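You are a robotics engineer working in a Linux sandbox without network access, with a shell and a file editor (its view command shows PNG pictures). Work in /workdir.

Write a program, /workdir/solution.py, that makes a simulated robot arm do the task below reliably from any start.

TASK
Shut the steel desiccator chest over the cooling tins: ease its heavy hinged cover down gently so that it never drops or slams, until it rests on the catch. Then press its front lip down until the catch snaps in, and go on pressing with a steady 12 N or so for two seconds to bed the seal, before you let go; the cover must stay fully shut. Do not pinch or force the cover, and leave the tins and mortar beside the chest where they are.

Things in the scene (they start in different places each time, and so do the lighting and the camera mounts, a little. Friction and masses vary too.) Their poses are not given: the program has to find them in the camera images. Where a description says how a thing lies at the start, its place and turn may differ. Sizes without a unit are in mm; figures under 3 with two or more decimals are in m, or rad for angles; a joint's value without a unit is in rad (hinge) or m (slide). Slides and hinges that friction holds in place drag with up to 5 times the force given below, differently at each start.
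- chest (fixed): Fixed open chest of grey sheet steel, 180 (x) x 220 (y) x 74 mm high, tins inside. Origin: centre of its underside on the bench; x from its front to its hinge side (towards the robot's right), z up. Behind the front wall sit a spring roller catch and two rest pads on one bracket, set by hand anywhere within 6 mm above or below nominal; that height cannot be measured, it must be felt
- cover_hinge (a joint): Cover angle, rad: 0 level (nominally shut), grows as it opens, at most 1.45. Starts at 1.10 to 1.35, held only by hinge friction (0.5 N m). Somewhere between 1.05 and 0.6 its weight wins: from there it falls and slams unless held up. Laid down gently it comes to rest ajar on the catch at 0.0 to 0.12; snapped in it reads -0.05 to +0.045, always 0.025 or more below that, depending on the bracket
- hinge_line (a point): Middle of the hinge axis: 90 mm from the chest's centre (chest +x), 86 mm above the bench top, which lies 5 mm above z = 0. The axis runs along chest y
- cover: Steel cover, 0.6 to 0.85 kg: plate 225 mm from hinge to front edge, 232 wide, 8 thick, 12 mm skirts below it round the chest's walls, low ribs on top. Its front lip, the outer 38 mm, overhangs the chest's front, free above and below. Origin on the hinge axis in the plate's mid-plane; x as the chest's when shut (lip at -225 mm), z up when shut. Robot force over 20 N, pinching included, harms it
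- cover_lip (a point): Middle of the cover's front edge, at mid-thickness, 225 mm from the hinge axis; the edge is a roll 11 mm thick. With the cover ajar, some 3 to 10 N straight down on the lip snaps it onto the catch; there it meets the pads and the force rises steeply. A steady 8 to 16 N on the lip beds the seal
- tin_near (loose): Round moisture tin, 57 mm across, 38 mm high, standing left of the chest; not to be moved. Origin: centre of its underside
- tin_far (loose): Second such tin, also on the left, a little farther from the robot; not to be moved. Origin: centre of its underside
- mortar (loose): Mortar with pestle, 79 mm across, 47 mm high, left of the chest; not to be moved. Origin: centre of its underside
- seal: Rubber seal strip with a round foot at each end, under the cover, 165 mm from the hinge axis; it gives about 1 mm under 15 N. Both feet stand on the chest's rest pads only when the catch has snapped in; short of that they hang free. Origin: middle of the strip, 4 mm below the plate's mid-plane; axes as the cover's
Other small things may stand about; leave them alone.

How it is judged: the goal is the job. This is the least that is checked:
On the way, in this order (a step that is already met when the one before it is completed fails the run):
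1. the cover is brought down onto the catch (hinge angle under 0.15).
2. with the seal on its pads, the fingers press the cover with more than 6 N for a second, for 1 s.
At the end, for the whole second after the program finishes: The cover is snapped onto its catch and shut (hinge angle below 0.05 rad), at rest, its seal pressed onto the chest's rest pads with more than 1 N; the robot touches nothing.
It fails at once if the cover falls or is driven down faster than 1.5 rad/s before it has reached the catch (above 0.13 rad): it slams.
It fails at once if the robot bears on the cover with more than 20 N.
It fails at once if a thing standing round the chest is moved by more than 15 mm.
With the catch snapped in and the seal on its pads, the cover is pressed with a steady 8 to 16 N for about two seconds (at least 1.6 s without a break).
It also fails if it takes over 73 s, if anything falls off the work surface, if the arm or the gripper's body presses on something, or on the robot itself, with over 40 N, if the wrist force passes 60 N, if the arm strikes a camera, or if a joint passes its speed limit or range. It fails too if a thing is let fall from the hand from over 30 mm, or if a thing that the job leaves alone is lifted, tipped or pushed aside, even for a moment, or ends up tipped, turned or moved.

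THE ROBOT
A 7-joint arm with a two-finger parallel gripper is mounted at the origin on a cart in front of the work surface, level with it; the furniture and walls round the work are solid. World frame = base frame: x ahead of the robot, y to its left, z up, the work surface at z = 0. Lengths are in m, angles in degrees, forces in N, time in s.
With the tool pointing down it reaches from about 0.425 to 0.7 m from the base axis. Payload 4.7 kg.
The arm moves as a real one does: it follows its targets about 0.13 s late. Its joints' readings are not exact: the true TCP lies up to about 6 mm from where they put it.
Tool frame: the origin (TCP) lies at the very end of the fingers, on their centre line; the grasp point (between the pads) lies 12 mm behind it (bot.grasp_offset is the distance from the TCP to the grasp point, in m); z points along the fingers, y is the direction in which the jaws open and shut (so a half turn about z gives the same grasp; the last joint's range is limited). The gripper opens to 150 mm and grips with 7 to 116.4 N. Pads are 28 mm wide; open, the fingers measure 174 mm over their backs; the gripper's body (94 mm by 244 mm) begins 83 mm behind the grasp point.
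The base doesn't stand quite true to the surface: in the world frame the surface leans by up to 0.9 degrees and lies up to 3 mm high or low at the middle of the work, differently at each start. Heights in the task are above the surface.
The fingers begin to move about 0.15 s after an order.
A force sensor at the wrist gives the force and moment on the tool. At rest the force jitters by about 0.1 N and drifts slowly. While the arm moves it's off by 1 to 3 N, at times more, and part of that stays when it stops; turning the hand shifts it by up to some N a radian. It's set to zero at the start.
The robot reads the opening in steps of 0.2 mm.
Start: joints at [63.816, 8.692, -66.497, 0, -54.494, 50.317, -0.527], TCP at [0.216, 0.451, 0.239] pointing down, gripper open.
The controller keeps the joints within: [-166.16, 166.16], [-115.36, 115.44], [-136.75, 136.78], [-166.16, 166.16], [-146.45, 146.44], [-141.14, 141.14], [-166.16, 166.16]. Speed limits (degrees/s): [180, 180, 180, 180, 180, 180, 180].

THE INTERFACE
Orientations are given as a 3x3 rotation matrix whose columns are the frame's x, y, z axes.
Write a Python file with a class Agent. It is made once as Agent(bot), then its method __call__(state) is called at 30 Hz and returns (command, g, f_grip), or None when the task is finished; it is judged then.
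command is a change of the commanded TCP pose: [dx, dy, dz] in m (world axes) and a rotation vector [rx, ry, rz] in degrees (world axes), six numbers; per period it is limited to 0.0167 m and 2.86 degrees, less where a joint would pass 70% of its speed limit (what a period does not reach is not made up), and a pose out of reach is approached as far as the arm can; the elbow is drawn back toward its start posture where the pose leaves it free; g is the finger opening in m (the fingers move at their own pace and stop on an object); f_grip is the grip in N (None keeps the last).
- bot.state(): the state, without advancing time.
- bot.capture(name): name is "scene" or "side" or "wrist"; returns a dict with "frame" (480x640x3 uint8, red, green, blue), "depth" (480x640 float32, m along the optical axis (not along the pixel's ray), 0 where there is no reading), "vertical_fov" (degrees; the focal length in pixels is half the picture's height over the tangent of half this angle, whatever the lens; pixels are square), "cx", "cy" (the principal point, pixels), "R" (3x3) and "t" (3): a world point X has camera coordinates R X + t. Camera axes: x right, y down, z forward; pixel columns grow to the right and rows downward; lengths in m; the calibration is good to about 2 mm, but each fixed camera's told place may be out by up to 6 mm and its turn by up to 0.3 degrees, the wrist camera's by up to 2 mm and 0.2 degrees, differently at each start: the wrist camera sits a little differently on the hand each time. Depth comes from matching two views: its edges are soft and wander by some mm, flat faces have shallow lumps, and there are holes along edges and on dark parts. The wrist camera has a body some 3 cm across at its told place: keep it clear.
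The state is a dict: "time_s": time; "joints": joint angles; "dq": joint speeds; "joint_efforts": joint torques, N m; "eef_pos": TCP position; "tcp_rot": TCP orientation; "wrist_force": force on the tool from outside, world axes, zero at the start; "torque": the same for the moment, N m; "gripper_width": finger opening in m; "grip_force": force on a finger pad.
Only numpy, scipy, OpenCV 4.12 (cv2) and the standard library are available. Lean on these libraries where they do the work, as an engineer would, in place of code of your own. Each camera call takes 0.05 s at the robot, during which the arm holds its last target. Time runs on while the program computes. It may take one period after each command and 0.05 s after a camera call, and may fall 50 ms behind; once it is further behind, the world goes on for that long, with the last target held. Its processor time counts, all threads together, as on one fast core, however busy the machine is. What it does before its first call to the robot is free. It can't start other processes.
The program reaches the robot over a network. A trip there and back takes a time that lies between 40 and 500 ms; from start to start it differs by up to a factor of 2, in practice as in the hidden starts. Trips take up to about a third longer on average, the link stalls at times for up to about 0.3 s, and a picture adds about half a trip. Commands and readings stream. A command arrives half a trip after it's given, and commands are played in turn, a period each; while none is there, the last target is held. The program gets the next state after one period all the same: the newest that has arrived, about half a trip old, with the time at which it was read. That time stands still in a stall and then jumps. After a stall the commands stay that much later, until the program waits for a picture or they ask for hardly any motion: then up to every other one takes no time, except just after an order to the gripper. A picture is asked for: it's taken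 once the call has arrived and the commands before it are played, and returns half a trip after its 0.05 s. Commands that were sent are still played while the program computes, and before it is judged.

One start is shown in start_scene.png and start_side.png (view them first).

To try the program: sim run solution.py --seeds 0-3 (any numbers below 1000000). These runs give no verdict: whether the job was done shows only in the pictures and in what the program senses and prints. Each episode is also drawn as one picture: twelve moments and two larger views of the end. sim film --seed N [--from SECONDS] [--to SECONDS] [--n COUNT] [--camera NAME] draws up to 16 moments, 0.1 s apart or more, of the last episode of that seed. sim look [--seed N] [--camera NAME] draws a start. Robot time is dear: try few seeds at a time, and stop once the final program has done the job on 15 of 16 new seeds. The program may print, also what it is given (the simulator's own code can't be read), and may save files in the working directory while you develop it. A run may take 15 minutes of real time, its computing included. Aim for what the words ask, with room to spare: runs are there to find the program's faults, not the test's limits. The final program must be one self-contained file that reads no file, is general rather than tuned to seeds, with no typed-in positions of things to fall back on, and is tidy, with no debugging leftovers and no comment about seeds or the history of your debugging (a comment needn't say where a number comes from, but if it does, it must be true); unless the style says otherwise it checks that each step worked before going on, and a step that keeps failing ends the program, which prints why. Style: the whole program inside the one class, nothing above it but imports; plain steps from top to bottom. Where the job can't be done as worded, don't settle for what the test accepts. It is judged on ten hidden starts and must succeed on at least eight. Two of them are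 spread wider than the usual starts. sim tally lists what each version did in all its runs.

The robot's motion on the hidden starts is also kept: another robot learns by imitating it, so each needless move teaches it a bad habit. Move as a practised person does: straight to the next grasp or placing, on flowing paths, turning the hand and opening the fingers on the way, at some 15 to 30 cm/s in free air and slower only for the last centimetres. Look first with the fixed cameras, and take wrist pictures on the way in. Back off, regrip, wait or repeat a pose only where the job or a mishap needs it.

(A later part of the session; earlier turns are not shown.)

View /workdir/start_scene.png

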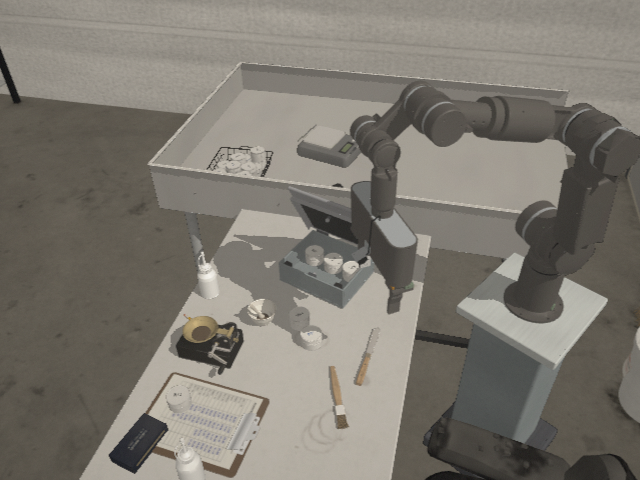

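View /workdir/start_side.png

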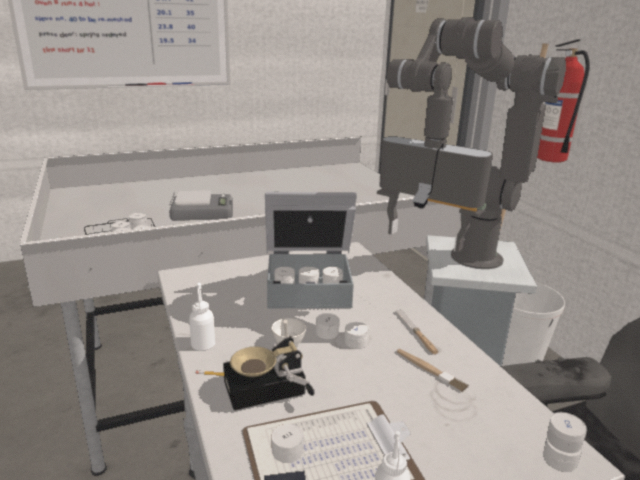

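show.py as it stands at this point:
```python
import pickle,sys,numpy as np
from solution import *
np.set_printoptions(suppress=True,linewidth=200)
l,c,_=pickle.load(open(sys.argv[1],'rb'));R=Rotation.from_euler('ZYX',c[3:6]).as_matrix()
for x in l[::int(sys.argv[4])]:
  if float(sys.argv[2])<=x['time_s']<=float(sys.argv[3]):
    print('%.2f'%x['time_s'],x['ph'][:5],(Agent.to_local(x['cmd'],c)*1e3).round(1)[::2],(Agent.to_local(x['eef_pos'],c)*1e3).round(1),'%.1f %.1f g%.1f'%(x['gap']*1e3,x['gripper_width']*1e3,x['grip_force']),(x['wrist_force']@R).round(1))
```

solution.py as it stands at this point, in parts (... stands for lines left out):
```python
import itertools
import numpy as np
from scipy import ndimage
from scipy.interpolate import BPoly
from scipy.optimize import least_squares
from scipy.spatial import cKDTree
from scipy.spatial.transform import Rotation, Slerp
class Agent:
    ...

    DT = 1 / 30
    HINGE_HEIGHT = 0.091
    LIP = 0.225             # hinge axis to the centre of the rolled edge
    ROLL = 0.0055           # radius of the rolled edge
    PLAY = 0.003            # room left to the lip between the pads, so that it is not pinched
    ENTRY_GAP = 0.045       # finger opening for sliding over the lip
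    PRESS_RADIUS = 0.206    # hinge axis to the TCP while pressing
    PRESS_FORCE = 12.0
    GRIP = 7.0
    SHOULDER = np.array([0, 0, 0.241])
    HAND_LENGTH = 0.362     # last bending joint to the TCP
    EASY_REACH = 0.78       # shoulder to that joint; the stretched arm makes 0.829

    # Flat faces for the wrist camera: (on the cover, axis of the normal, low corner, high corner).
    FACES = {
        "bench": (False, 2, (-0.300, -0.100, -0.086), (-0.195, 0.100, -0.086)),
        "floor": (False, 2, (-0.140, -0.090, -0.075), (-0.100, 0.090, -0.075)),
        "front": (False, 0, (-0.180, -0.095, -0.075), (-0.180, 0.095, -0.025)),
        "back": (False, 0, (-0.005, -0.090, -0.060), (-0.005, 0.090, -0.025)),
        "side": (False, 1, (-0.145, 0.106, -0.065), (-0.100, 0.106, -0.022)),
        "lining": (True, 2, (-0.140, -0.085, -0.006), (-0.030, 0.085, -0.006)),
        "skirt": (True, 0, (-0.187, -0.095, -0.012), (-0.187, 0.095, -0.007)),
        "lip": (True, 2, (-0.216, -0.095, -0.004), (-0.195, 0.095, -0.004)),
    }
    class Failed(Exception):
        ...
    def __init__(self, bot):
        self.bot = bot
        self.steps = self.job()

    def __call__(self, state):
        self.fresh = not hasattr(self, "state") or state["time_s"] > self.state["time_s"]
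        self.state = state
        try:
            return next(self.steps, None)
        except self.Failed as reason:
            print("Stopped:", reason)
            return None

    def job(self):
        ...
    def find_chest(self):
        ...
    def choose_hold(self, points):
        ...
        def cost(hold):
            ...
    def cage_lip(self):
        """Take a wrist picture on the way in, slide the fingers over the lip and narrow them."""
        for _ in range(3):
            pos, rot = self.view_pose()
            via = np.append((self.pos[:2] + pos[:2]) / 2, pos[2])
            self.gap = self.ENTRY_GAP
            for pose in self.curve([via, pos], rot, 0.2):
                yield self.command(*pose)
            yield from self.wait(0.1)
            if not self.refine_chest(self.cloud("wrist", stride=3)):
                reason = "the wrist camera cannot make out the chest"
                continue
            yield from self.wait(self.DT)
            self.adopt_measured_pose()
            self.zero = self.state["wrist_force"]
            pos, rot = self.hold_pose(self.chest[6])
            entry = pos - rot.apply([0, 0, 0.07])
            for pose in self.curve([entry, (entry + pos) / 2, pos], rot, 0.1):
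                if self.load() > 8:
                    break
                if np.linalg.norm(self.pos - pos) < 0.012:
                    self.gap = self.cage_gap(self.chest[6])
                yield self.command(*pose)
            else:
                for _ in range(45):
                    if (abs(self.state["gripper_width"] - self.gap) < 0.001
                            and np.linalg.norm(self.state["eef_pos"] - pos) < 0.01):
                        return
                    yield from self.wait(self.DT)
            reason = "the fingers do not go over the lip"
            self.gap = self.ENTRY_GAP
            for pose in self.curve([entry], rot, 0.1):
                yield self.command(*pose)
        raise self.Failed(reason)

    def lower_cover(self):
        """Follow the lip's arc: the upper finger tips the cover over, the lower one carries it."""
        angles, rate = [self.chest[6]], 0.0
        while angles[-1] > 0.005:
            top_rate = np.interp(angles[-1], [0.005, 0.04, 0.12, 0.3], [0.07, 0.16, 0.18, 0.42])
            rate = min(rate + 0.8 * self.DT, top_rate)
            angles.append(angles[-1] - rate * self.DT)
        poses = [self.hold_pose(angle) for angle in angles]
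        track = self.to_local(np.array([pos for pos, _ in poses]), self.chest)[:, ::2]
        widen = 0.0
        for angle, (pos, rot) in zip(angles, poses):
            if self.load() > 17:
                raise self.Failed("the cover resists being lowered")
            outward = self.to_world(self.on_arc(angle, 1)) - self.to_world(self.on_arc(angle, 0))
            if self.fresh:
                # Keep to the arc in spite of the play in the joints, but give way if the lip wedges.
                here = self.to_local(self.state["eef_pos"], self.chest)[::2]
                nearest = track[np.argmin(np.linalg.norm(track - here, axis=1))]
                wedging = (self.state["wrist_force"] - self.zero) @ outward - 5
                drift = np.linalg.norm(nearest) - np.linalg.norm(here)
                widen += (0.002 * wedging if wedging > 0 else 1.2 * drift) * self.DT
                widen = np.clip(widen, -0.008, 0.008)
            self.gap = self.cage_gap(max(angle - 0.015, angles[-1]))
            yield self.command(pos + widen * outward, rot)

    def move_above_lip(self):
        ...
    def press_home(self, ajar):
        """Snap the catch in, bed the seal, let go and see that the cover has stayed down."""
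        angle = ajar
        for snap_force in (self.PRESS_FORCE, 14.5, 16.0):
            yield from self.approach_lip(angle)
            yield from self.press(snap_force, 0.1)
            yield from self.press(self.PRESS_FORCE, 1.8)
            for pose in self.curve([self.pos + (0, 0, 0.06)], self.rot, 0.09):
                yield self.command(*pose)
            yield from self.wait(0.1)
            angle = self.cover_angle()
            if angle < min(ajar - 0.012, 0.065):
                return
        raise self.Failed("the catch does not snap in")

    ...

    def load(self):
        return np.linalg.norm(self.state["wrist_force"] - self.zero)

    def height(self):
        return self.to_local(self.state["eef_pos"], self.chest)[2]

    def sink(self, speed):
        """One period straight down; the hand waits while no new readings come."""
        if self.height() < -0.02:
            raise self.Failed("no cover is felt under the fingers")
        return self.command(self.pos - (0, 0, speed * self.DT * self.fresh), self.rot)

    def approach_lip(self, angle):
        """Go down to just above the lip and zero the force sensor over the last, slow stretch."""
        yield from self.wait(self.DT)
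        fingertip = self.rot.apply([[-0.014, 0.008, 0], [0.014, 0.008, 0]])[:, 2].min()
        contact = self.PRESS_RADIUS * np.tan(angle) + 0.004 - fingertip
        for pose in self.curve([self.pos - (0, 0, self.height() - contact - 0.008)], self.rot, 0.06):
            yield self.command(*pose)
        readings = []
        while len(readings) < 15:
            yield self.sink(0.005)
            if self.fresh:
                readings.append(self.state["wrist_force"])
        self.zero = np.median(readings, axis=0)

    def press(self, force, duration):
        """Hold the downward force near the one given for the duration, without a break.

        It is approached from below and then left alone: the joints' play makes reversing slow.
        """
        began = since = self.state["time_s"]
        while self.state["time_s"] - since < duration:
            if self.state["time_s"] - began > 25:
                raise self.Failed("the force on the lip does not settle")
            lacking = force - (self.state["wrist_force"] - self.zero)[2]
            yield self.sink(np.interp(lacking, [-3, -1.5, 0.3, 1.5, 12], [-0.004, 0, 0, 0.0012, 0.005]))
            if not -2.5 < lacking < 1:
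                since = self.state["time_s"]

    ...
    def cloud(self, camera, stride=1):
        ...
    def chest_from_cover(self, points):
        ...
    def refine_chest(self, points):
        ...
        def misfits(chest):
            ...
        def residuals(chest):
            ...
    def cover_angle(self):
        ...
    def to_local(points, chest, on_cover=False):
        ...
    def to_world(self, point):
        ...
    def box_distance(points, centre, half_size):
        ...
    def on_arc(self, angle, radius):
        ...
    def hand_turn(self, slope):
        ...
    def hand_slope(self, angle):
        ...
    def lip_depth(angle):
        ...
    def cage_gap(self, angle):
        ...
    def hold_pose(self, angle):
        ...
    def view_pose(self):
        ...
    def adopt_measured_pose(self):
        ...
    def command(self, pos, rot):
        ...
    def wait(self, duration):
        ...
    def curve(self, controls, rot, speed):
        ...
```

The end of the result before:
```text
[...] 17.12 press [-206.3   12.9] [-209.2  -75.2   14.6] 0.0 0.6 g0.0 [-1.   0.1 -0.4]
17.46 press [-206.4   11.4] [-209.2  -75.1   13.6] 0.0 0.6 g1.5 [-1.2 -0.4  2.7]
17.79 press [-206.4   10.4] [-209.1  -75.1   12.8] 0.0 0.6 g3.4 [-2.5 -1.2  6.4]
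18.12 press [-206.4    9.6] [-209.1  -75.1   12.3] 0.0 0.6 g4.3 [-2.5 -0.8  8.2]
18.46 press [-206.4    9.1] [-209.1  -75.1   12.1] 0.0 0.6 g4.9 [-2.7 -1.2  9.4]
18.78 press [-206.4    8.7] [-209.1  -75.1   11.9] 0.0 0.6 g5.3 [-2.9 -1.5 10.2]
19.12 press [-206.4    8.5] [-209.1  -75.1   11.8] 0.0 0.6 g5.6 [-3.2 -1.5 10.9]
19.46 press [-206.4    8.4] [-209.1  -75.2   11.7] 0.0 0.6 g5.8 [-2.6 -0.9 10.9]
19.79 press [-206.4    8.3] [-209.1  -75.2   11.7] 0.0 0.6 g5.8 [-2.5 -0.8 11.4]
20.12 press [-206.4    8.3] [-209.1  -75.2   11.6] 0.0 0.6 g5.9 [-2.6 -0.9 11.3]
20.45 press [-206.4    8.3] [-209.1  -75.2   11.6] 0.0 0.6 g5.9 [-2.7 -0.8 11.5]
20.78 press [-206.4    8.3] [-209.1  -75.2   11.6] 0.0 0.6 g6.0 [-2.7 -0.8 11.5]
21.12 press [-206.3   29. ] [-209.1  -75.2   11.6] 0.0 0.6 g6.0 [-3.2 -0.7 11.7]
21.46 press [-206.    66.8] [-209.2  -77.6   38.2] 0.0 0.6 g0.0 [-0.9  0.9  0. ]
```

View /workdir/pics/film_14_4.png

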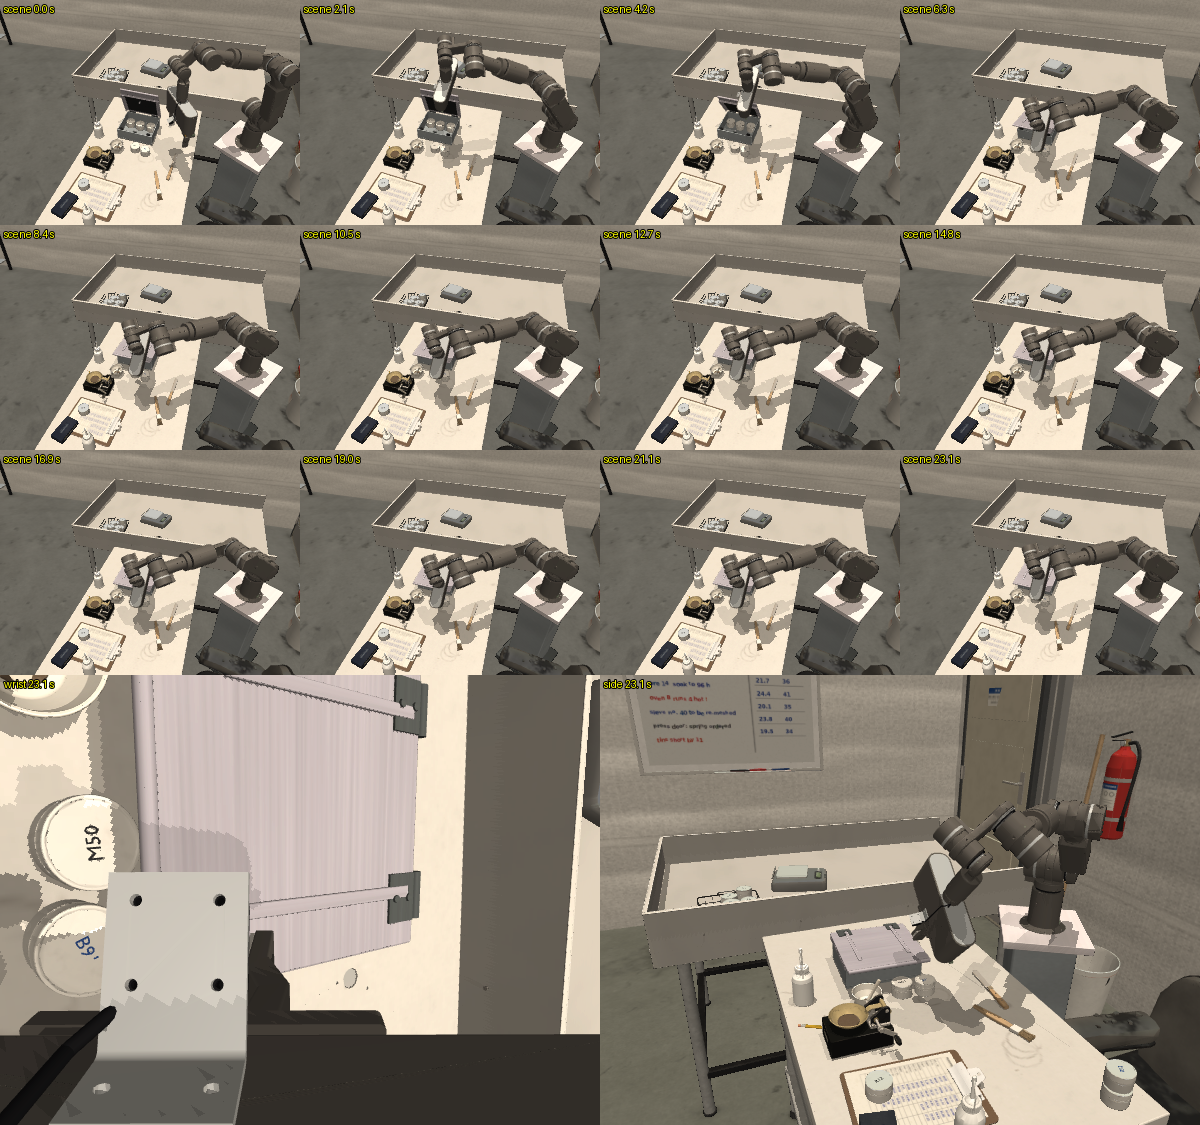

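```bash
cd /workdir; python3 show.py data/r_550_342.pkl 7.6 8.7 2; cat > ed.py <<'E'
s=open('solution.py').read()
def rep(a,b):
    global s
    assert s.count(a)==1,a
    s=s.replace(a,b)
rep('''One period straight down; the hand waits while no new readings come."""''','''One period down along the lip's arc; the hand waits while no new readings come."""''')
rep('''        return self.command(self.pos - (0, 0, speed * self.DT * self.fresh), self.rot)
''','''        here = self.to_local(self.pos, self.chest)
        down = np.array([-here[2] / self.PRESS_RADIUS, 0, -1])
        return self.command(self.to_world(here + down * speed * self.DT * self.fresh), self.rot)
''')
rep('''        fingertip = self.rot.apply([[-0.014, 0.008, 0], [0.014, 0.008, 0]])[:, 2].min()
        contact = self.PRESS_RADIUS * np.tan(angle) + 0.004 - fingertip
        for pose in self.curve([self.pos - (0, 0, self.height() - contact - 0.008)], self.rot, 0.06):
''','''        drop = self.height() - self.contact_height(angle) - 0.008
        for pose in self.curve([self.pos - (0, 0, drop)], self.rot, 0.06):
''')
rep('''    def sink(self''','''    def contact_height(self, angle):
        """Height of the TCP when the closed fingers touch a cover at this angle."""
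        lowest_corner = self.rot.apply([[-0.014, 0.008, 0], [0.014, 0.008, 0]])[:, 2].min()
        return self.PRESS_RADIUS * np.tan(angle) + 0.004 - lowest_corner

    def sink(self''')
rep('yield self.sink(0.005)','yield self.sink(0.012)')
rep('''            yield self.sink(np.interp(lacking, [-3, -1.5, 0.3, 1.5, 12], [-0.004, 0, 0, 0.0012, 0.005]))
''','''            if lacking > 1.5 and self.to_local(self.pos, self.chest)[2] > above_pads:
                yield self.sink(0.012)
            else:
                yield self.sink(np.interp(lacking, [-3, -1.5, 0.3, 1.5, 12], [-0.004, 0, 0, 0.0012, 0.005]))
''')
rep('''        began = since =''','''        above_pads = self.contact_height(self.HIGHEST_SHUT) + 0.004
        began = since =''')
rep('''    GRIP = 7.0
''','''    HIGHEST_SHUT = 0.045    # cover angle on the pads, with their bracket at its highest
    GRIP = 7.0
''')
rep('min(ajar - 0.012, 0.065)','min(ajar - 0.012, self.HIGHEST_SHUT + 0.02)')
rep('PRESS_RADIUS = 0.206','PRESS_RADIUS = 0.203')
open('solution.py','w').write(s)
E
python3 ed.py; cat > stat.py.txt <<'E'
E
rm stat.py.txt; cat > summ.py <<'E'
import pickle,sys,numpy as np
for f in sys.argv[1:]:
    l,c,_=pickle.load(open(f,'rb'));p=[x for x in l if x['ph'].startswith('press')]
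    if not p: print(f,'no press');continue
    t=np.array([x['time_s'] for x in p]);F=np.array([x['wrist_force']-x['zero'] for x in p]);g=np.array([x['grip_force'] for x in p])
    ok=(F[:,2]>8)&(np.linalg.norm(F,axis=1)<16);j=np.nonzero(ok)[0][-1];i=np.nonzero(~ok[:j])[0][-1]+1
    k=np.argmax(np.maximum.accumulate(F[:i,2])-F[:i,2])
    print(f,'hold %.1fs Fz med %.1f |F|max %.1f pad %.1f catch peak %.1f -> %.1f  j3max %.0f'%(t[j]-t[i],np.median(F[i:j,2]),np.linalg.norm(F,axis=1).max(),np.median(g[i:j]),F[:k,2].max(),F[k,2],max(x['joints'][2] for x in l)))
E
cat solution.py devtail.py > dev.py; sim run dev.py --seeds 10-15; python3 summ.py $(ls -t data/r_*|head -6)
```

```text
7.66 move_ [-209.5   16.1] [-194.2    1.9    7. ] 70.7 70.7 g0.0 [-0.7 -0.4  0.9]
7.72 move_ [-214.6   21.8] [-195.3    1.9    6.5] 70.7 70.7 g0.4 [0.  1.2 0.9]
7.78 move_ [-218.5   29. ] [-196.6    0.4    7.1] 70.7 70.7 g0.0 [-0.5 -0.5 -0.2]
7.85 move_ [-220.7   37.1] [-199.    -0.7   10.5] 70.7 70.7 g0.0 [ 2.1  0.2 -0.2]
7.92 move_ [-221.1   45.3] [-206.9    1.1   16.5] 70.7 70.7 g0.0 [-0.5  0.1  1. ]
7.99 move_ [-219.7   52.9] [-215.2    2.5   22. ] 70.7 70.7 g0.0 [-1.   0.4  1.6]
8.06 move_ [-216.9   59.3] [-223.9    2.9   27.8] 70.7 70.7 g0.0 [-2.9  0.4  0.2]
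8.12 move_ [-213.4   64.1] [-227.4    5.    35.7] 0.0 70.7 g0.0 [-1.6  1.2  0.1]
8.19 move_ [-210.1   67.3] [-226.4    5.1   44.8] 0.0 70.7 g0.0 [-1.   1.7  0.8]
8.26 move_ [-207.5   69.2] [-225.3    2.2   52.6] 0.0 70.7 g0.0 [-1.  -2.7  1.6]
8.32 move_ [-206.2   70.1] [-223.2    3.1   58.4] 0.0 70.7 g0.0 [-2.   1.2  0.8]
8.39 move_ [-206.    70.3] [-219.5    2.6   63. ] 0.0 69.9 g0.0 [-0.7 -0.2  1.6]
8.46 move_ [-206.    70.3] [-216.1    2.2   65.8] 0.0 60.4 g0.0 [-0.6  0.2  0.9]
8.53 move_ [-206.    70.3] [-213.5    1.9   67.4] 0.0 47.0 g0.0 [-0.9 -0.   0.6]
8.59 move_ [-206.    70.3] [-211.4    1.9   68.6] 0.0 32.5 g0.0 [-0.7  0.3  0.6]
8.66 appro [-206.    70.3] [-210.3    1.9   69.2] 0.0 18.0 g0.0 [-0.9  0.   0.6]
seed 10: ran (19.85 s, 0.05 s of it while the program computed)
  peaks (forces smoothed over 0.04 s; joint_speed as a share of its limit): {'wrist_N': 12.29, 'joint_speed': 0.18}
  printed:
    chest [ 0.561  0.146  0.087 -0.956  0.009 -0.013  1.183] d [-0.006 -0.005 -0.004  0.037  0.009 -0.013 -0.012] True hold [ 0. 50.  0.]
    angle 0.054 far edge 0.118 n 1840
    angle -0.028 far edge 0.117 n 1980
    The cover is shut and its seal bedded.
    data/r_561_146.pkl cage_l 0.0s F7.1 g0.0 h188.3 | lower_ 3.7s F4.0 g1.3 h13.7 | move_a 7.5s F5.5 g0.0 h70.3 | approa 9.0s F1.5 g0.0 h24.5 | press 10.6s F12.5 g5.9 h4.9 | press_ 17.6s F12.4 g5.9 h53.2 | end 18.4s F1.3 g0.0 h56.1 ang -0.028
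seed 11: ran (21.1 s, 0.07 s of it while the program computed)
  peaks (forces smoothed over 0.04 s; joint_speed as a share of its limit): {'wrist_N': 11.92, 'joint_speed': 0.24}
  printed:
    chest [ 0.519  0.169  0.086 -1.678 -0.018  0.001  1.257] d [-0.012 -0.004 -0.005  0.027 -0.018  0.001 -0.004] True hold [-0.075 50.    12.   ]
    angle 0.060 far edge 0.107 n 2396
    angle -0.023 far edge 0.105 n 2462
    The cover is shut and its seal bedded.
    data/r_519_169.pkl cage_l 0.0s F2.6 g0.3 h196.0 | lower_ 4.1s F4.4 g2.1 h11.3 | move_a 8.1s F3.7 g0.0 h71.6 | approa 9.6s F1.4 g0.0 h29.2 | press 11.2s F12.3 g5.9 h8.2 | press_ 18.8s F12.2 g5.9 h54.1 | end 19.5s F1.1 g0.0 h56.6 ang -0.023
seed 12: ran (21.29 s, 0.06 s of it while the program computed)
  peaks (forces smoothed over 0.04 s; joint_speed as a share of its limit): {'wrist_N': 14.61, 'joint_speed': 0.26}
  printed:
    chest [ 0.515  0.191  0.092 -1.056 -0.012 -0.002  1.337] d [-0.008 -0.002  0.001  0.019 -0.012 -0.002  0.026] True hold [ 0. 50.  0.]
    chest [ 0.517  0.191  0.093 -1.049 -0.013 -0.005  1.337] d [ 0.001  0.     0.     0.007 -0.001 -0.003  0.001] True hold [ 0. 50.  0.]
    angle 0.088 far edge 0.116 n 1756
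    angle -0.000 far edge 0.116 n 1785
    The cover is shut and its seal bedded.
    data/r_517_191.pkl cage_l 0.0s F10.0 g1.3 h197.6 | lower_ 5.5s F4.1 g1.3 h9.1 | move_a 9.7s F4.9 g0.0 h71.2 | approa 11.0s F1.8 g0.0 h32.2 | press 12.3s F12.2 g5.9 h8.8 | press_ 19.0s F12.2 g5.9 h54.8 | end 19.8s F1.2 g0.0 h57.3 ang -0.000
seed 13: ran (21.87 s, 0.07 s of it while the program computed)
  peaks (forces smoothed over 0.04 s; joint_speed as a share of its limit): {'wrist_N': 15.37, 'joint_speed': 0.17}
  printed:
    chest [ 0.64   0.158  0.088 -1.109  0.008 -0.009  1.347] d [ 0.001 -0.003 -0.003  0.023  0.008 -0.009 -0.027] True hold [-0.025 50.     0.   ]
    angle 0.029 far edge 0.116 n 2430
    angle -0.048 far edge 0.115 n 2599
    The cover is shut and its seal bedded.
    data/r_640_158.pkl cage_l 0.0s F5.3 g2.4 h198.2 | lower_ 4.4s F4.0 g1.9 h12.2 | move_a 8.6s F6.1 g0.0 h72.5 | approa 10.0s F2.5 g0.0 h21.2 | press 11.6s F12.4 g5.9 h-2.4 | press_ 19.6s F12.1 g5.9 h42.1 | end 20.3s F0.8 g0.0 h45.5 ang -0.048
seed 14: ran (21.58 s)
  peaks (forces smoothed over 0.04 s; joint_speed as a share of its limit): {'wrist_N': 11.47, 'joint_speed': 0.28}
  printed:
    chest [ 0.582  0.329  0.09  -0.503 -0.011 -0.013  1.112] d [-0.004 -0.    -0.001 -0.004 -0.011 -0.013  0.012] True hold [ 0. 50.  0.]
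    angle 0.149 far edge 0.116 n 1954
    angle -0.034 far edge 0.116 n 1867
    The cover is shut and its seal bedded.
    data/r_582_329.pkl cage_l 0.0s F5.5 g0.0 h181.3 | lower_ 3.1s F4.4 g1.4 h8.5 | move_a 6.7s F4.7 g0.0 h67.0 | approa 8.1s F2.5 g0.0 h46.7 | press 9.1s F11.9 g5.7 h2.1 | press_ 19.3s F11.9 g5.7 h50.2 | end 20.1s F1.2 g0.0 h53.7 ang -0.034
seed 15: ran (22.85 s, 0.07 s of it while the program computed)
  peaks (forces smoothed over 0.04 s; joint_speed as a share of its limit): {'wrist_N': 11.84, 'joint_speed': 0.24}
  printed:
    chest [ 0.522  0.297  0.085 -1.507  0.005 -0.006  1.301] d [ 0.001 -0.002 -0.006  0.019  0.005 -0.006 -0.034] True hold [-0.05 56.   20.  ]
    angle 0.140 far edge 0.115 n 2533
    angle -0.024 far edge 0.115 n 2332
    The cover is shut and its seal bedded.
    data/r_522_297.pkl cage_l 0.0s F4.6 g0.0 h197.6 | lower_ 3.8s F4.5 g1.9 h12.6 | move_a 7.9s F3.7 g0.0 h72.3 | approa 9.6s F2.5 g0.0 h50.0 | press 10.9s F12.0 g5.9 h7.2 | press_ 20.5s F12.2 g5.9 h49.3 | end 21.3s F1.3 g0.0 h54.2 ang -0.024
seed 10 drawn, picture: /workdir/pics/film_20_10.png
seed 11 drawn, picture: /workdir/pics/film_20_11.png
seed 12 drawn, picture: /workdir/pics/film_20_12.png
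seed 13 drawn, picture: /workdir/pics/film_20_13.png
seed 14 drawn, picture: /workdir/pics/film_20_14.png
seed 15 drawn, picture: /workdir/pics/film_20_15.png
6 run
data/r_522_297.pkl hold 3.3s Fz med 11.5 |F|max 12.2 pad 5.7 catch peak 6.7 -> -0.3  j3max -25
data/r_582_329.pkl hold 3.6s Fz med 11.4 |F|max 11.9 pad 5.6 catch peak 6.1 -> -0.1  j3max -53
data/r_519_169.pkl hold 3.3s Fz med 11.7 |F|max 12.3 pad 5.8 catch peak 6.0 -> -0.0  j3max -26
data/r_640_158.pkl hold 3.1s Fz med 11.6 |F|max 12.4 pad 5.8 catch peak 4.1 -> -0.2  j3max -24
data/r_517_191.pkl hold 3.0s Fz med 11.8 |F|max 12.2 pad 5.8 catch peak 5.9 -> -0.1  j3max -39
data/r_561_146.pkl hold 3.0s Fz med 11.6 |F|max 12.5 pad 5.9 catch peak 5.2 -> -0.3  j3max -48
```

```bash
cd /workdir; python3 show.py data/r_517_191.pkl 1.7 4.2 2; echo; python3 show.py data/r_519_169.pkl 0 4.2 5; python3 show.py data/r_640_158.pkl 2 4.6 4; sim film --seed 15 --from 6.8 --to 9 --n 6 --camera side
```

View /workdir/pics/film_20_15.png

```text
1.73 cage_ [-133.7  240.3] [-176.3  -14.1  245.2] 45.0 45.1 g0.0 [-0.1 -1.   2.7]
1.79 cage_ [-130.   240.3] [-161.3   -6.5  246.5] 45.0 45.1 g0.0 [0.8 1.1 3. ]
1.86 cage_ [-128.7  240.3] [-151.1   -0.5  247.5] 45.0 45.1 g0.0 [ 0.1 -0.   3.1]
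1.92 cage_ [-128.7  240.3] [-144.7    4.   247.9] 45.0 45.1 g0.0 [-1.2  0.3  2.5]
1.99 cage_ [-128.7  240.3] [-137.6    8.   248.3] 45.0 45.1 g0.0 [0.4 0.9 2.5]
2.25 cage_ [-131.6  249.5] [-132.4   11.6  249.4] 45.0 45.1 g0.0 [-0.7 -0.1  2.5]
2.32 cage_ [-128.9  250. ] [-132.3   11.7  249.4] 45.0 45.1 g0.0 [-0.6 -0.1  2.6]
2.38 cage_ [-124.6  250.9] [-132.2   11.8  249.5] 45.0 45.1 g0.0 [-0.8 -0.2  2.6]
2.45 cage_ [-118.8  251.8] [-131.7   12.   249.5] 45.0 45.1 g0.0 [-1.1 -0.4  2.5]
2.51 cage_ [-111.5  252.7] [-130.4   12.1  249.5] 45.0 45.1 g0.0 [-0.6 -0.1  2.9]
2.58 cage_ [-103.   253.1] [-128.    11.9  250.2] 45.0 45.1 g0.0 [-1.4  0.5  1.9]
2.65 cage_ [-93.6 252.8] [-125.8   11.6  252.3] 45.0 45.1 g0.0 [-1.4  0.1  3.1]
2.70 cage_ [-83.7 251.2] [-123.3   11.2  253.2] 45.0 45.1 g0.0 [-5.4 -0.5  2.4]
2.70 cage_ [-74.  247.5] [-123.3   11.2  253.2] 45.0 45.1 g0.0 [-5.4 -0.5  2.4]
2.70 cage_ [-65.5 241.6] [-123.3   11.2  253.2] 45.0 45.1 g0.0 [-5.4 -0.5  2.4]
2.92 cage_ [-58.9 233.9] [-89.7   6.7 254.7] 45.0 45.1 g0.0 [4.9 0.5 2.8]
2.98 cage_ [-59.2 237.5] [-88.7   5.9 254. ] 45.0 45.1 g0.0 [-1.9 -0.3  2.8]
3.05 cage_ [-60.  246.7] [-92.1   5.1 252.1] 45.0 45.1 g0.0 [-4.5 -0.1  2.7]
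3.11 cage_ [-60.9 257.1] [-86.9   4.  250.3] 45.0 45.1 g0.0 [-2.9  0.2  2.4]
3.18 cage_ [-61.6 263.9] [-73.1   2.4 246.6] 45.0 45.1 g0.0 [-0.4 -0.7  4.1]
3.25 cage_ [-62.8 264. ] [-60.9   0.8 241.3] 45.0 45.1 g0.0 [2.6 0.4 1.4]
3.32 cage_ [-72.1 258.5] [-56.9  -1.  238.3] 45.0 45.1 g0.0 [ 0.4 -0.4  0.3]
3.38 cage_ [-88.5 250.8] [-58.3  -1.4 239.1] 45.0 45.1 g0.0 [-0.9  0.2  0.6]
3.45 cage_ [-107.4  245.2] [-59.2  -3.2 246.3] 45.0 45.1 g0.0 [-1.1 -0.8  1. ]
3.52 cage_ [-122.4  243.4] [-58.8  -4.1 256.8] 45.0 45.1 g0.0 [-1.5 -0.9  5.4]
3.58 cage_ [-128.   243.3] [-57.3  -4.4 261.7] 45.0 45.1 g0.0 [ 4.2 -0.5  5.1]
3.65 cage_ [-128.   243.3] [-62.4  -4.2 261.6] 45.0 45.1 g0.0 [ 3.  -0.5  3.2]
3.72 cage_ [-128.   243.3] [-72.3  -3.5 259.6] 45.0 45.1 g0.0 [ 2.6 -0.   4.6]
4.08 cage_ [-128.7  244.5] [-129.3   -2.   244.4] 45.0 45.1 g0.0 [-0.9 -0.1  3.2]
4.15 cage_ [-126.   245.3] [-128.9   -1.9  243.9] 45.0 45.1 g0.0 [-1.  -0.2  2.3]

0.00 cage_ [-241.5  153.7] [-241.5 -331.3  153.5] 45.0 149.9 g0.0 [0. 0. 0.]
0.56 cage_ [-239.   158.1] [-241.7 -331.3  153.7] 45.0 149.9 g0.0 [ 0.1  0.1 -0.1]
0.71 cage_ [-233.3  168.3] [-242.3 -328.7  156.1] 45.0 141.1 g0.0 [-0.3 -0.6 -1. ]
0.89 cage_ [-224.6  182.4] [-238.8 -316.   167.4] 45.0 102.6 g0.0 [ 0.4 -0.3  0.1]
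1.05 cage_ [-213.4  198.4] [-233.6 -298.1  179.2] 45.0 67.8 g0.0 [-0.3 -1.3 -0.1]
1.23 cage_ [-200.6  213.6] [-224.8 -271.1  194.4] 45.0 45.8 g0.0 [-0.5 -1.2 -0.4]
1.39 cage_ [-187.2  226. ] [-214.6 -238.7  209.8] 45.0 45.1 g0.0 [ 0.7 -0.8 -0.6]
1.56 cage_ [-174.3  234.5] [-205.2 -201.4  223.7] 45.0 45.1 g0.0 [-0.6 -2.  -0.2]
1.73 cage_ [-163.2  239.1] [-192.5 -162.   234.3] 45.0 45.1 g0.0 [-0.3 -0.9  0.5]
1.89 cage_ [-154.7  240.8] [-180.7 -125.7  240.7] 45.0 45.1 g0.0 [-0.6 -0.9  0.4]
2.06 cage_ [-149.7  241.1] [-169.7  -94.6  243.6] 45.0 45.1 g0.0 [-0.9 -0.8  0. ]
2.23 cage_ [-148.4  241.1] [-158.5  -69.8  244.3] 45.0 45.1 g0.0 [ 1.   1.2 -0.7]
2.59 cage_ [-152.2  245.3] [-152.8  -59.1  245.2] 45.0 45.1 g0.0 [-1.  -1.1 -0. ]
2.76 cage_ [-143.1  246.7] [-152.6  -58.7  245.4] 45.0 45.1 g0.0 [-1.2 -0.8  0.1]
2.92 cage_ [-125.2  248.1] [-148.1  -58.2  245.6] 45.0 45.1 g0.0 [-2.4 -0.2 -0.2]
3.08 cage_ [-101.6  245.2] [-135.2  -62.3  248. ] 45.0 45.1 g0.0 [-1.4 -0.6  0.4]
3.26 cage_ [-79.8 231.8] [-113.5  -68.4  248.7] 45.0 45.1 g0.0 [-1.3 -0.3 -0.2]
3.42 cage_ [-68.  212.5] [-90.1 -72.6 242. ] 45.0 45.1 g0.0 [-0.6 -0.7  1. ]
3.58 cage_ [-62.7 198.2] [-73.7 -72.3 226.4] 14.0 45.1 g0.0 [-0.1 -1.1  0.3]
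3.72 cage_ [-61.1 193.1] [-66.5 -70.4 213. ] 14.0 45.1 g0.0 [-1.1 -1.4 -0.3]
3.72 cage_ [-61.1 193.1] [-66.5 -70.4 213. ] 14.0 45.1 g0.0 [-1.1 -1.4 -0.3]
4.09 lower [-61. 193.] [-61.7 -68.9 195.5] 14.0 14.7 g0.6 [-1.3 -0.7  0.8]
2.02 cage_ [-168.6  247.2] [-222.8  -88.8  247.5] 45.0 45.1 g0.0 [0.1 1.6 2.1]
2.16 cage_ [-148.5  248.9] [-194.1  -68.6  252.7] 45.0 45.1 g0.0 [-0.7  0.6  2.9]
2.29 cage_ [-134.   249.6] [-169.   -51.   255.8] 45.0 45.1 g0.0 [-0.4  0.8  3.3]
2.43 cage_ [-125.8  249.8] [-147.3  -36.1  257.5] 45.0 45.1 g0.0 [-1.3  0.6  2.9]
2.56 cage_ [-123.9  249.8] [-132.1  -26.6  258.1] 45.0 45.1 g0.0 [-1.5  1.3  2.9]
2.91 cage_ [-123.7  259.1] [-123.9  -18.3  259. ] 45.0 45.1 g0.0 [-1.2  0.9  2.8]
3.04 cage_ [-118.2  259.5] [-126.5  -20.1  259.1] 45.0 45.1 g0.0 [-1.5  0.9  2.7]
3.17 cage_ [-106.   259.8] [-124.5  -19.9  259.5] 45.0 45.1 g0.0 [-1.2  0.7  2.7]
3.30 cage_ [-88.8 257.9] [-118.8  -18.4  259.4] 45.0 45.1 g0.0 [-1.4  1.2  2.6]
3.44 cage_ [-70.2 250.2] [-104.8  -18.9  259.3] 45.0 45.1 g0.0 [-1.7  0.7  2.5]
3.58 cage_ [-56.2 235.3] [-86.7 -19.5 257.6] 45.0 45.1 g0.0 [-1.8  1.   3.1]
3.70 cage_ [-48.9 218.6] [-69.1 -20.6 250.8] 45.0 45.1 g0.0 [-1.3  0.1  2.6]
3.84 cage_ [-45.3 205.3] [-52.1 -22.2 235.6] 14.0 45.1 g0.0 [-1.5  0.6  3. ]
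3.96 cage_ [-43.6 198.2] [-40.2 -23.5 221.4] 14.0 45.1 g0.0 [-0.3  0.4  3. ]
4.11 cage_ [-43.4 197.3] [-37.8 -24.1 206.3] 14.0 44.7 g0.0 [-0.9  1.   2. ]
4.24 cage_ [-43.4 197.3] [-39.4 -24.3 199.2] 14.0 22.9 g0.0 [-1.3  0.9  2.7]
4.38 lower [-43.4 197.3] [-44.4 -23.5 198. ] 14.0 14.5 g0.0 [-1.3  0.9  2.8]
4.50 lower [-45.1 196.7] [-48.  -23.1 197.5] 14.0 13.9 g0.0 [-2.8  1.2  2.9]
picture: /workdir/pics/part_1_15.png
```

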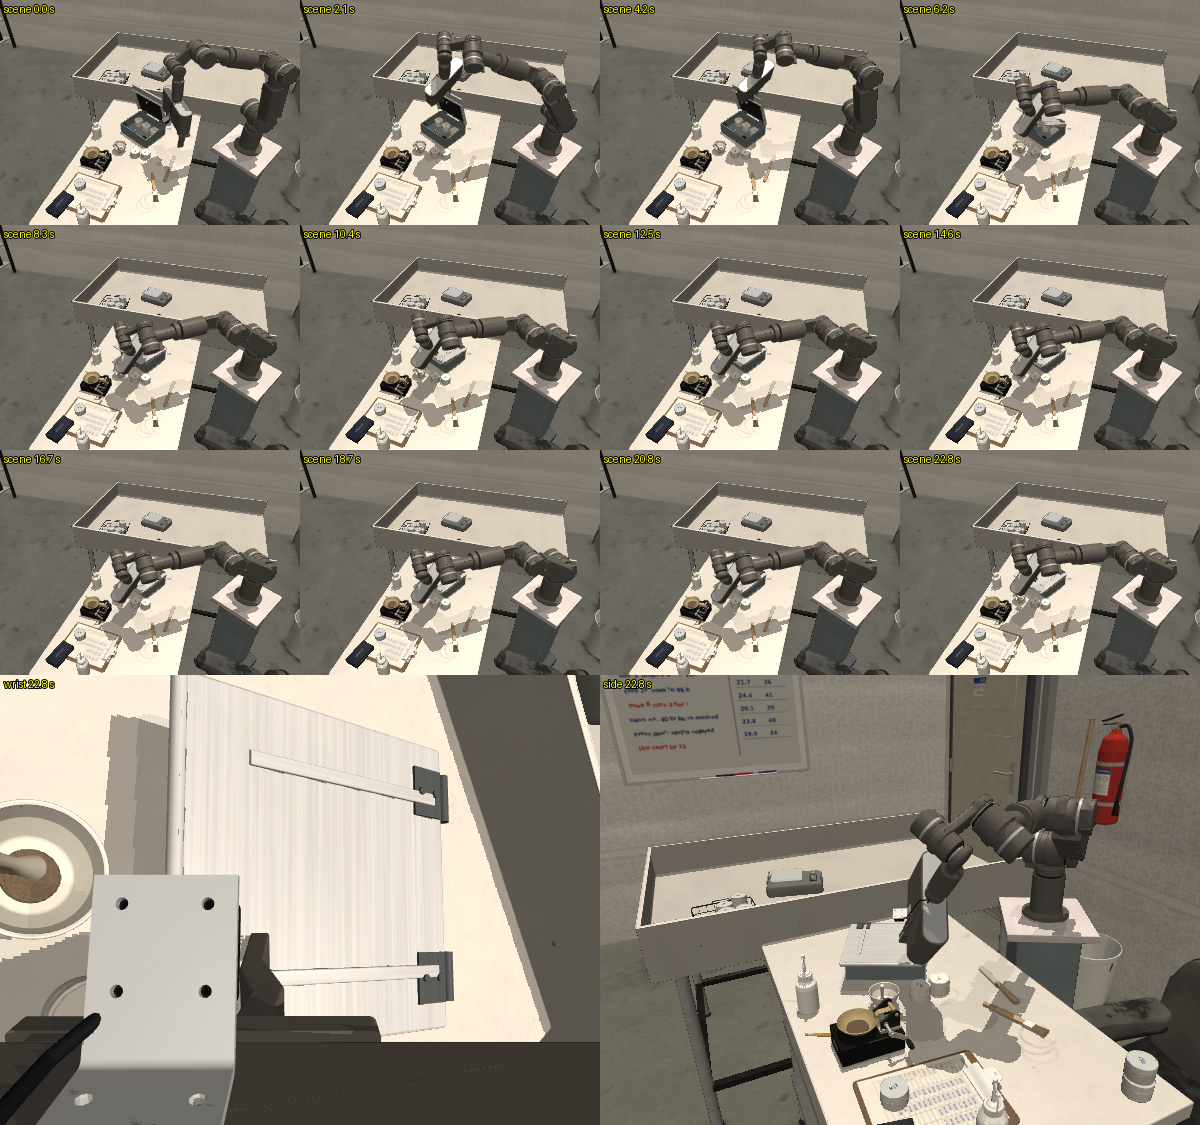

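```bash
cd /workdir; cat > ed.py <<'E'
s=open('solution.py').read()
def rep(a,b):
    global s
    assert s.count(a)==1,a
    s=s.replace(a,b)
rep('''        self.steps = self.job()
''','''        self.state = None
        self.forces = []
        self.steps = self.job()
''')
rep('''not hasattr(self, "state") or state["time_s"] > self.state["time_s"]
        self.state = state
''','''self.state is None or state["time_s"] > self.state["time_s"]
        self.state = state
        if self.fresh:
            self.forces.append(state["wrist_force"])
''')
rep('''        return np.linalg.norm(self.state["wrist_force"] - self.zero)
''','''        """Force on the hand, without the brief jolts that the arm's own motion makes."""
        return np.median(self.forces[-5:], axis=0) - self.zero
''')
rep('if self.load() > 8:','if np.linalg.norm(self.load()) > 7:')
rep('if self.load() > 17:','if np.linalg.norm(self.load()) > 17:')
rep('(self.state["wrist_force"] - self.zero) @ outward','self.load() @ outward')
rep('''        readings = []
        while len(readings) < 15:
            yield self.sink(0.012)
            if self.fresh:
                readings.append(self.state["wrist_force"])
        self.zero = np.median(readings, axis=0)
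''','''        self.forces.clear()
        while len(self.forces) < 15:
            yield self.sink(0.012)
        self.zero = np.median(self.forces, axis=0)
''')
rep('''            yield from self.press(self.PRESS_FORCE, 1.8)
''','''            yield from self.press(self.PRESS_FORCE, 1.6)  # the arm takes some 0.4 s more to let go
''')
rep('(entry + pos) / 2, pos], rot, 0.1)','(entry + pos) / 2, pos], rot, 0.09)')
open('solution.py','w').write(s)
E
python3 ed.py; cat solution.py devtail.py > dev.py; sim run dev.py --seeds 100-106 | grep -v drawn; python3 summ.py $(ls -t data/r_*|head -7)
```

View /workdir/pics/part_1_15.png

```text
seed 100: ran (20.16 s)
  peaks (forces smoothed over 0.04 s; joint_speed as a share of its limit): {'wrist_N': 14.59, 'joint_speed': 0.18}
  printed:
    chest [ 0.522  0.184  0.087 -1.141 -0.003 -0.015  1.307] d [-0.007  0.    -0.004  0.02  -0.003 -0.015 -0.01 ] True hold [ 0. 50.  0.]
    angle 0.157 far edge 0.116 n 1924
    angle 0.007 far edge 0.117 n 1881
    The cover is shut and its seal bedded.
    data/r_522_184.pkl cage_l 0.0s F4.8 g2.7 h196.4 | lower_ 3.9s F5.4 g2.9 h9.7 | move_a 8.0s F4.6 g0.6 h71.4 | approa 9.4s F1.7 g0.0 h47.5 | press 10.4s F12.0 g5.8 h11.8 | press_ 17.8s F12.0 g5.8 h55.8 | end 18.6s F1.6 g0.0 h60.1 ang 0.007
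seed 101: ran (21.07 s)
  peaks (forces smoothed over 0.04 s; joint_speed as a share of its limit): {'wrist_N': 11.57, 'joint_speed': 0.18}
  printed:
    chest [ 0.61   0.215  0.09  -0.963 -0.014 -0.001  1.305] d [-0.009  0.002 -0.001 -0.004 -0.014 -0.001  0.003] True hold [ 0. 50.  0.]
    angle 0.161 far edge 0.116 n 1928
    angle -0.001 far edge 0.116 n 1898
    The cover is shut and its seal bedded.
    data/r_610_215.pkl cage_l 0.0s F4.4 g0.0 h195.7 | lower_ 3.9s F5.2 g2.3 h11.7 | move_a 8.0s F2.1 g0.0 h70.9 | approa 9.4s F1.3 g0.0 h47.2 | press 10.6s F12.0 g5.7 h8.9 | press_ 18.8s F12.0 g5.7 h58.3 | end 19.6s F1.5 g0.0 h60.8 ang -0.001
seed 102: ran (19.47 s, 0.05 s of it while the program computed)
  peaks (forces smoothed over 0.04 s; joint_speed as a share of its limit): {'wrist_N': 11.67, 'joint_speed': 0.2}
  printed:
    chest [ 0.495  0.198  0.085 -0.871  0.002 -0.006  1.247] d [ 0.    -0.001 -0.006  0.009  0.002 -0.006 -0.013] True hold [ 0. 50.  0.]
    angle 0.045 far edge 0.116 n 1778
    angle -0.034 far edge 0.116 n 1806
    The cover is shut and its seal bedded.
    data/r_495_198.pkl cage_l 0.0s F3.6 g0.0 h191.4 | lower_ 3.5s F3.7 g1.1 h10.9 | move_a 7.4s F5.6 g0.0 h70.8 | approa 8.8s F2.0 g0.0 h22.8 | press 10.3s F12.0 g5.8 h3.4 | press_ 17.2s F11.9 g5.8 h49.2 | end 17.9s F1.7 g0.0 h52.5 ang -0.034
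seed 103: ran (22.74 s, 0.05 s of it while the program computed)
  peaks (forces smoothed over 0.04 s; joint_speed as a share of its limit): {'wrist_N': 14.81, 'joint_speed': 0.18}
  printed:
    chest [ 0.565  0.153  0.086 -0.952 -0.01  -0.002  1.208] d [ 0.004 -0.003 -0.005  0.037 -0.01  -0.002  0.004] True hold [ 0. 50.  0.]
    angle 0.156 far edge 0.112 n 1871
    angle -0.029 far edge 0.111 n 1863
    The cover is shut and its seal bedded.
    data/r_565_153.pkl cage_l 0.0s F7.3 g0.0 h190.0 | lower_ 4.0s F6.0 g1.9 h13.1 | move_a 7.9s F3.4 g0.0 h71.1 | approa 9.4s F3.6 g0.0 h45.4 | press 10.6s F11.9 g5.8 h4.2 | press_ 20.5s F12.0 g5.8 h52.1 | end 21.2s F0.9 g0.0 h55.6 ang -0.029
seed 104: ran (23.12 s)
  peaks (forces smoothed over 0.04 s; joint_speed as a share of its limit): {'wrist_N': 12.33, 'joint_speed': 0.18}
  printed:
    chest [ 0.659  0.213  0.085 -1.464 -0.    -0.013  1.227] d [ 0.001 -0.005 -0.006  0.005 -0.    -0.013 -0.028] True hold [-0.05 50.   20.  ]
    angle 0.144 far edge 0.114 n 2190
    angle -0.034 far edge 0.114 n 2075
    The cover is shut and its seal bedded.
    data/r_659_213.pkl cage_l 0.0s F3.1 g0.0 h192.9 | lower_ 4.2s F7.0 g1.9 h11.1 | move_a 8.1s F4.1 g0.0 h72.5 | approa 9.5s F1.1 g0.0 h50.6 | press 10.6s F12.3 g6.0 h5.4 | press_ 20.7s F12.3 g6.1 h48.0 | end 21.5s F0.6 g0.0 h49.7 ang -0.034
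seed 105: ran (20.12 s, 0.05 s of it while the program computed)
  peaks (forces smoothed over 0.04 s; joint_speed as a share of its limit): {'wrist_N': 13.19, 'joint_speed': 0.25}
  printed:
    chest [ 0.595  0.332  0.091 -0.856 -0.003 -0.018  1.162] d [-0.     0.002 -0.    -0.004 -0.003 -0.018 -0.011] True hold [-0.025 50.     0.   ]
    angle 0.161 far edge 0.115 n 2430
    angle 0.009 far edge 0.116 n 2394
    The cover is shut and its seal bedded.
    data/r_595_332.pkl cage_l 0.0s F5.0 g3.9 h186.8 | lower_ 3.6s F5.6 g2.9 h11.0 | move_a 7.3s F5.3 g0.1 h72.4 | approa 8.7s F1.7 g0.0 h48.8 | press 9.8s F13.3 g5.9 h11.3 | press_ 17.7s F13.5 g6.1 h49.1 | end 18.5s F1.0 g0.0 h53.6 ang 0.009
seed 106: ran (21.16 s, 0.07 s of it while the program computed)
  peaks (forces smoothed over 0.04 s; joint_speed as a share of its limit): {'wrist_N': 11.9, 'joint_speed': 0.27}
  printed:
    chest [ 0.607  0.3    0.089 -1.129  0.003  0.003  1.103] d [-0.     0.001 -0.002  0.006  0.003  0.003 -0.012] True hold [-0.075 50.     6.   ]
    angle 0.156 far edge 0.085 n 2429
    angle 0.001 far edge 0.087 n 2446
    The cover is shut and its seal bedded.
    data/r_607_300.pkl cage_l 0.0s F4.8 g2.1 h183.2 | lower_ 3.8s F6.1 g2.3 h15.5 | move_a 7.4s F4.1 g0.7 h71.7 | approa 9.0s F2.2 g0.0 h49.0 | press 10.3s F12.1 g5.9 h9.8 | press_ 18.7s F12.2 g5.9 h42.6 | end 19.4s F1.4 g0.0 h43.5 ang 0.000
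7 run
data/r_607_300.pkl hold 3.0s Fz med 11.7 |F|max 12.2 pad 5.8 catch peak 7.7 -> -0.1  j3max -24
data/r_659_213.pkl hold 3.2s Fz med 11.4 |F|max 12.3 pad 5.8 catch peak 6.3 -> -0.3  j3max -24
data/r_595_332.pkl hold 3.2s Fz med 11.6 |F|max 13.5 pad 5.8 catch peak 8.0 -> -0.2  j3max -26
data/r_522_184.pkl hold 2.9s Fz med 11.6 |F|max 12.0 pad 5.7 catch peak 8.2 -> -0.1  j3max -34
data/r_565_153.pkl hold 3.0s Fz med 11.6 |F|max 12.0 pad 5.8 catch peak 7.0 -> -0.1  j3max -48
data/r_610_215.pkl hold 3.0s Fz med 11.5 |F|max 12.0 pad 5.6 catch peak 7.7 -> -0.1  j3max -29
data/r_495_198.pkl hold 2.8s Fz med 11.7 |F|max 12.0 pad 5.8 catch peak 5.3 -> -0.0  j3max -54
```

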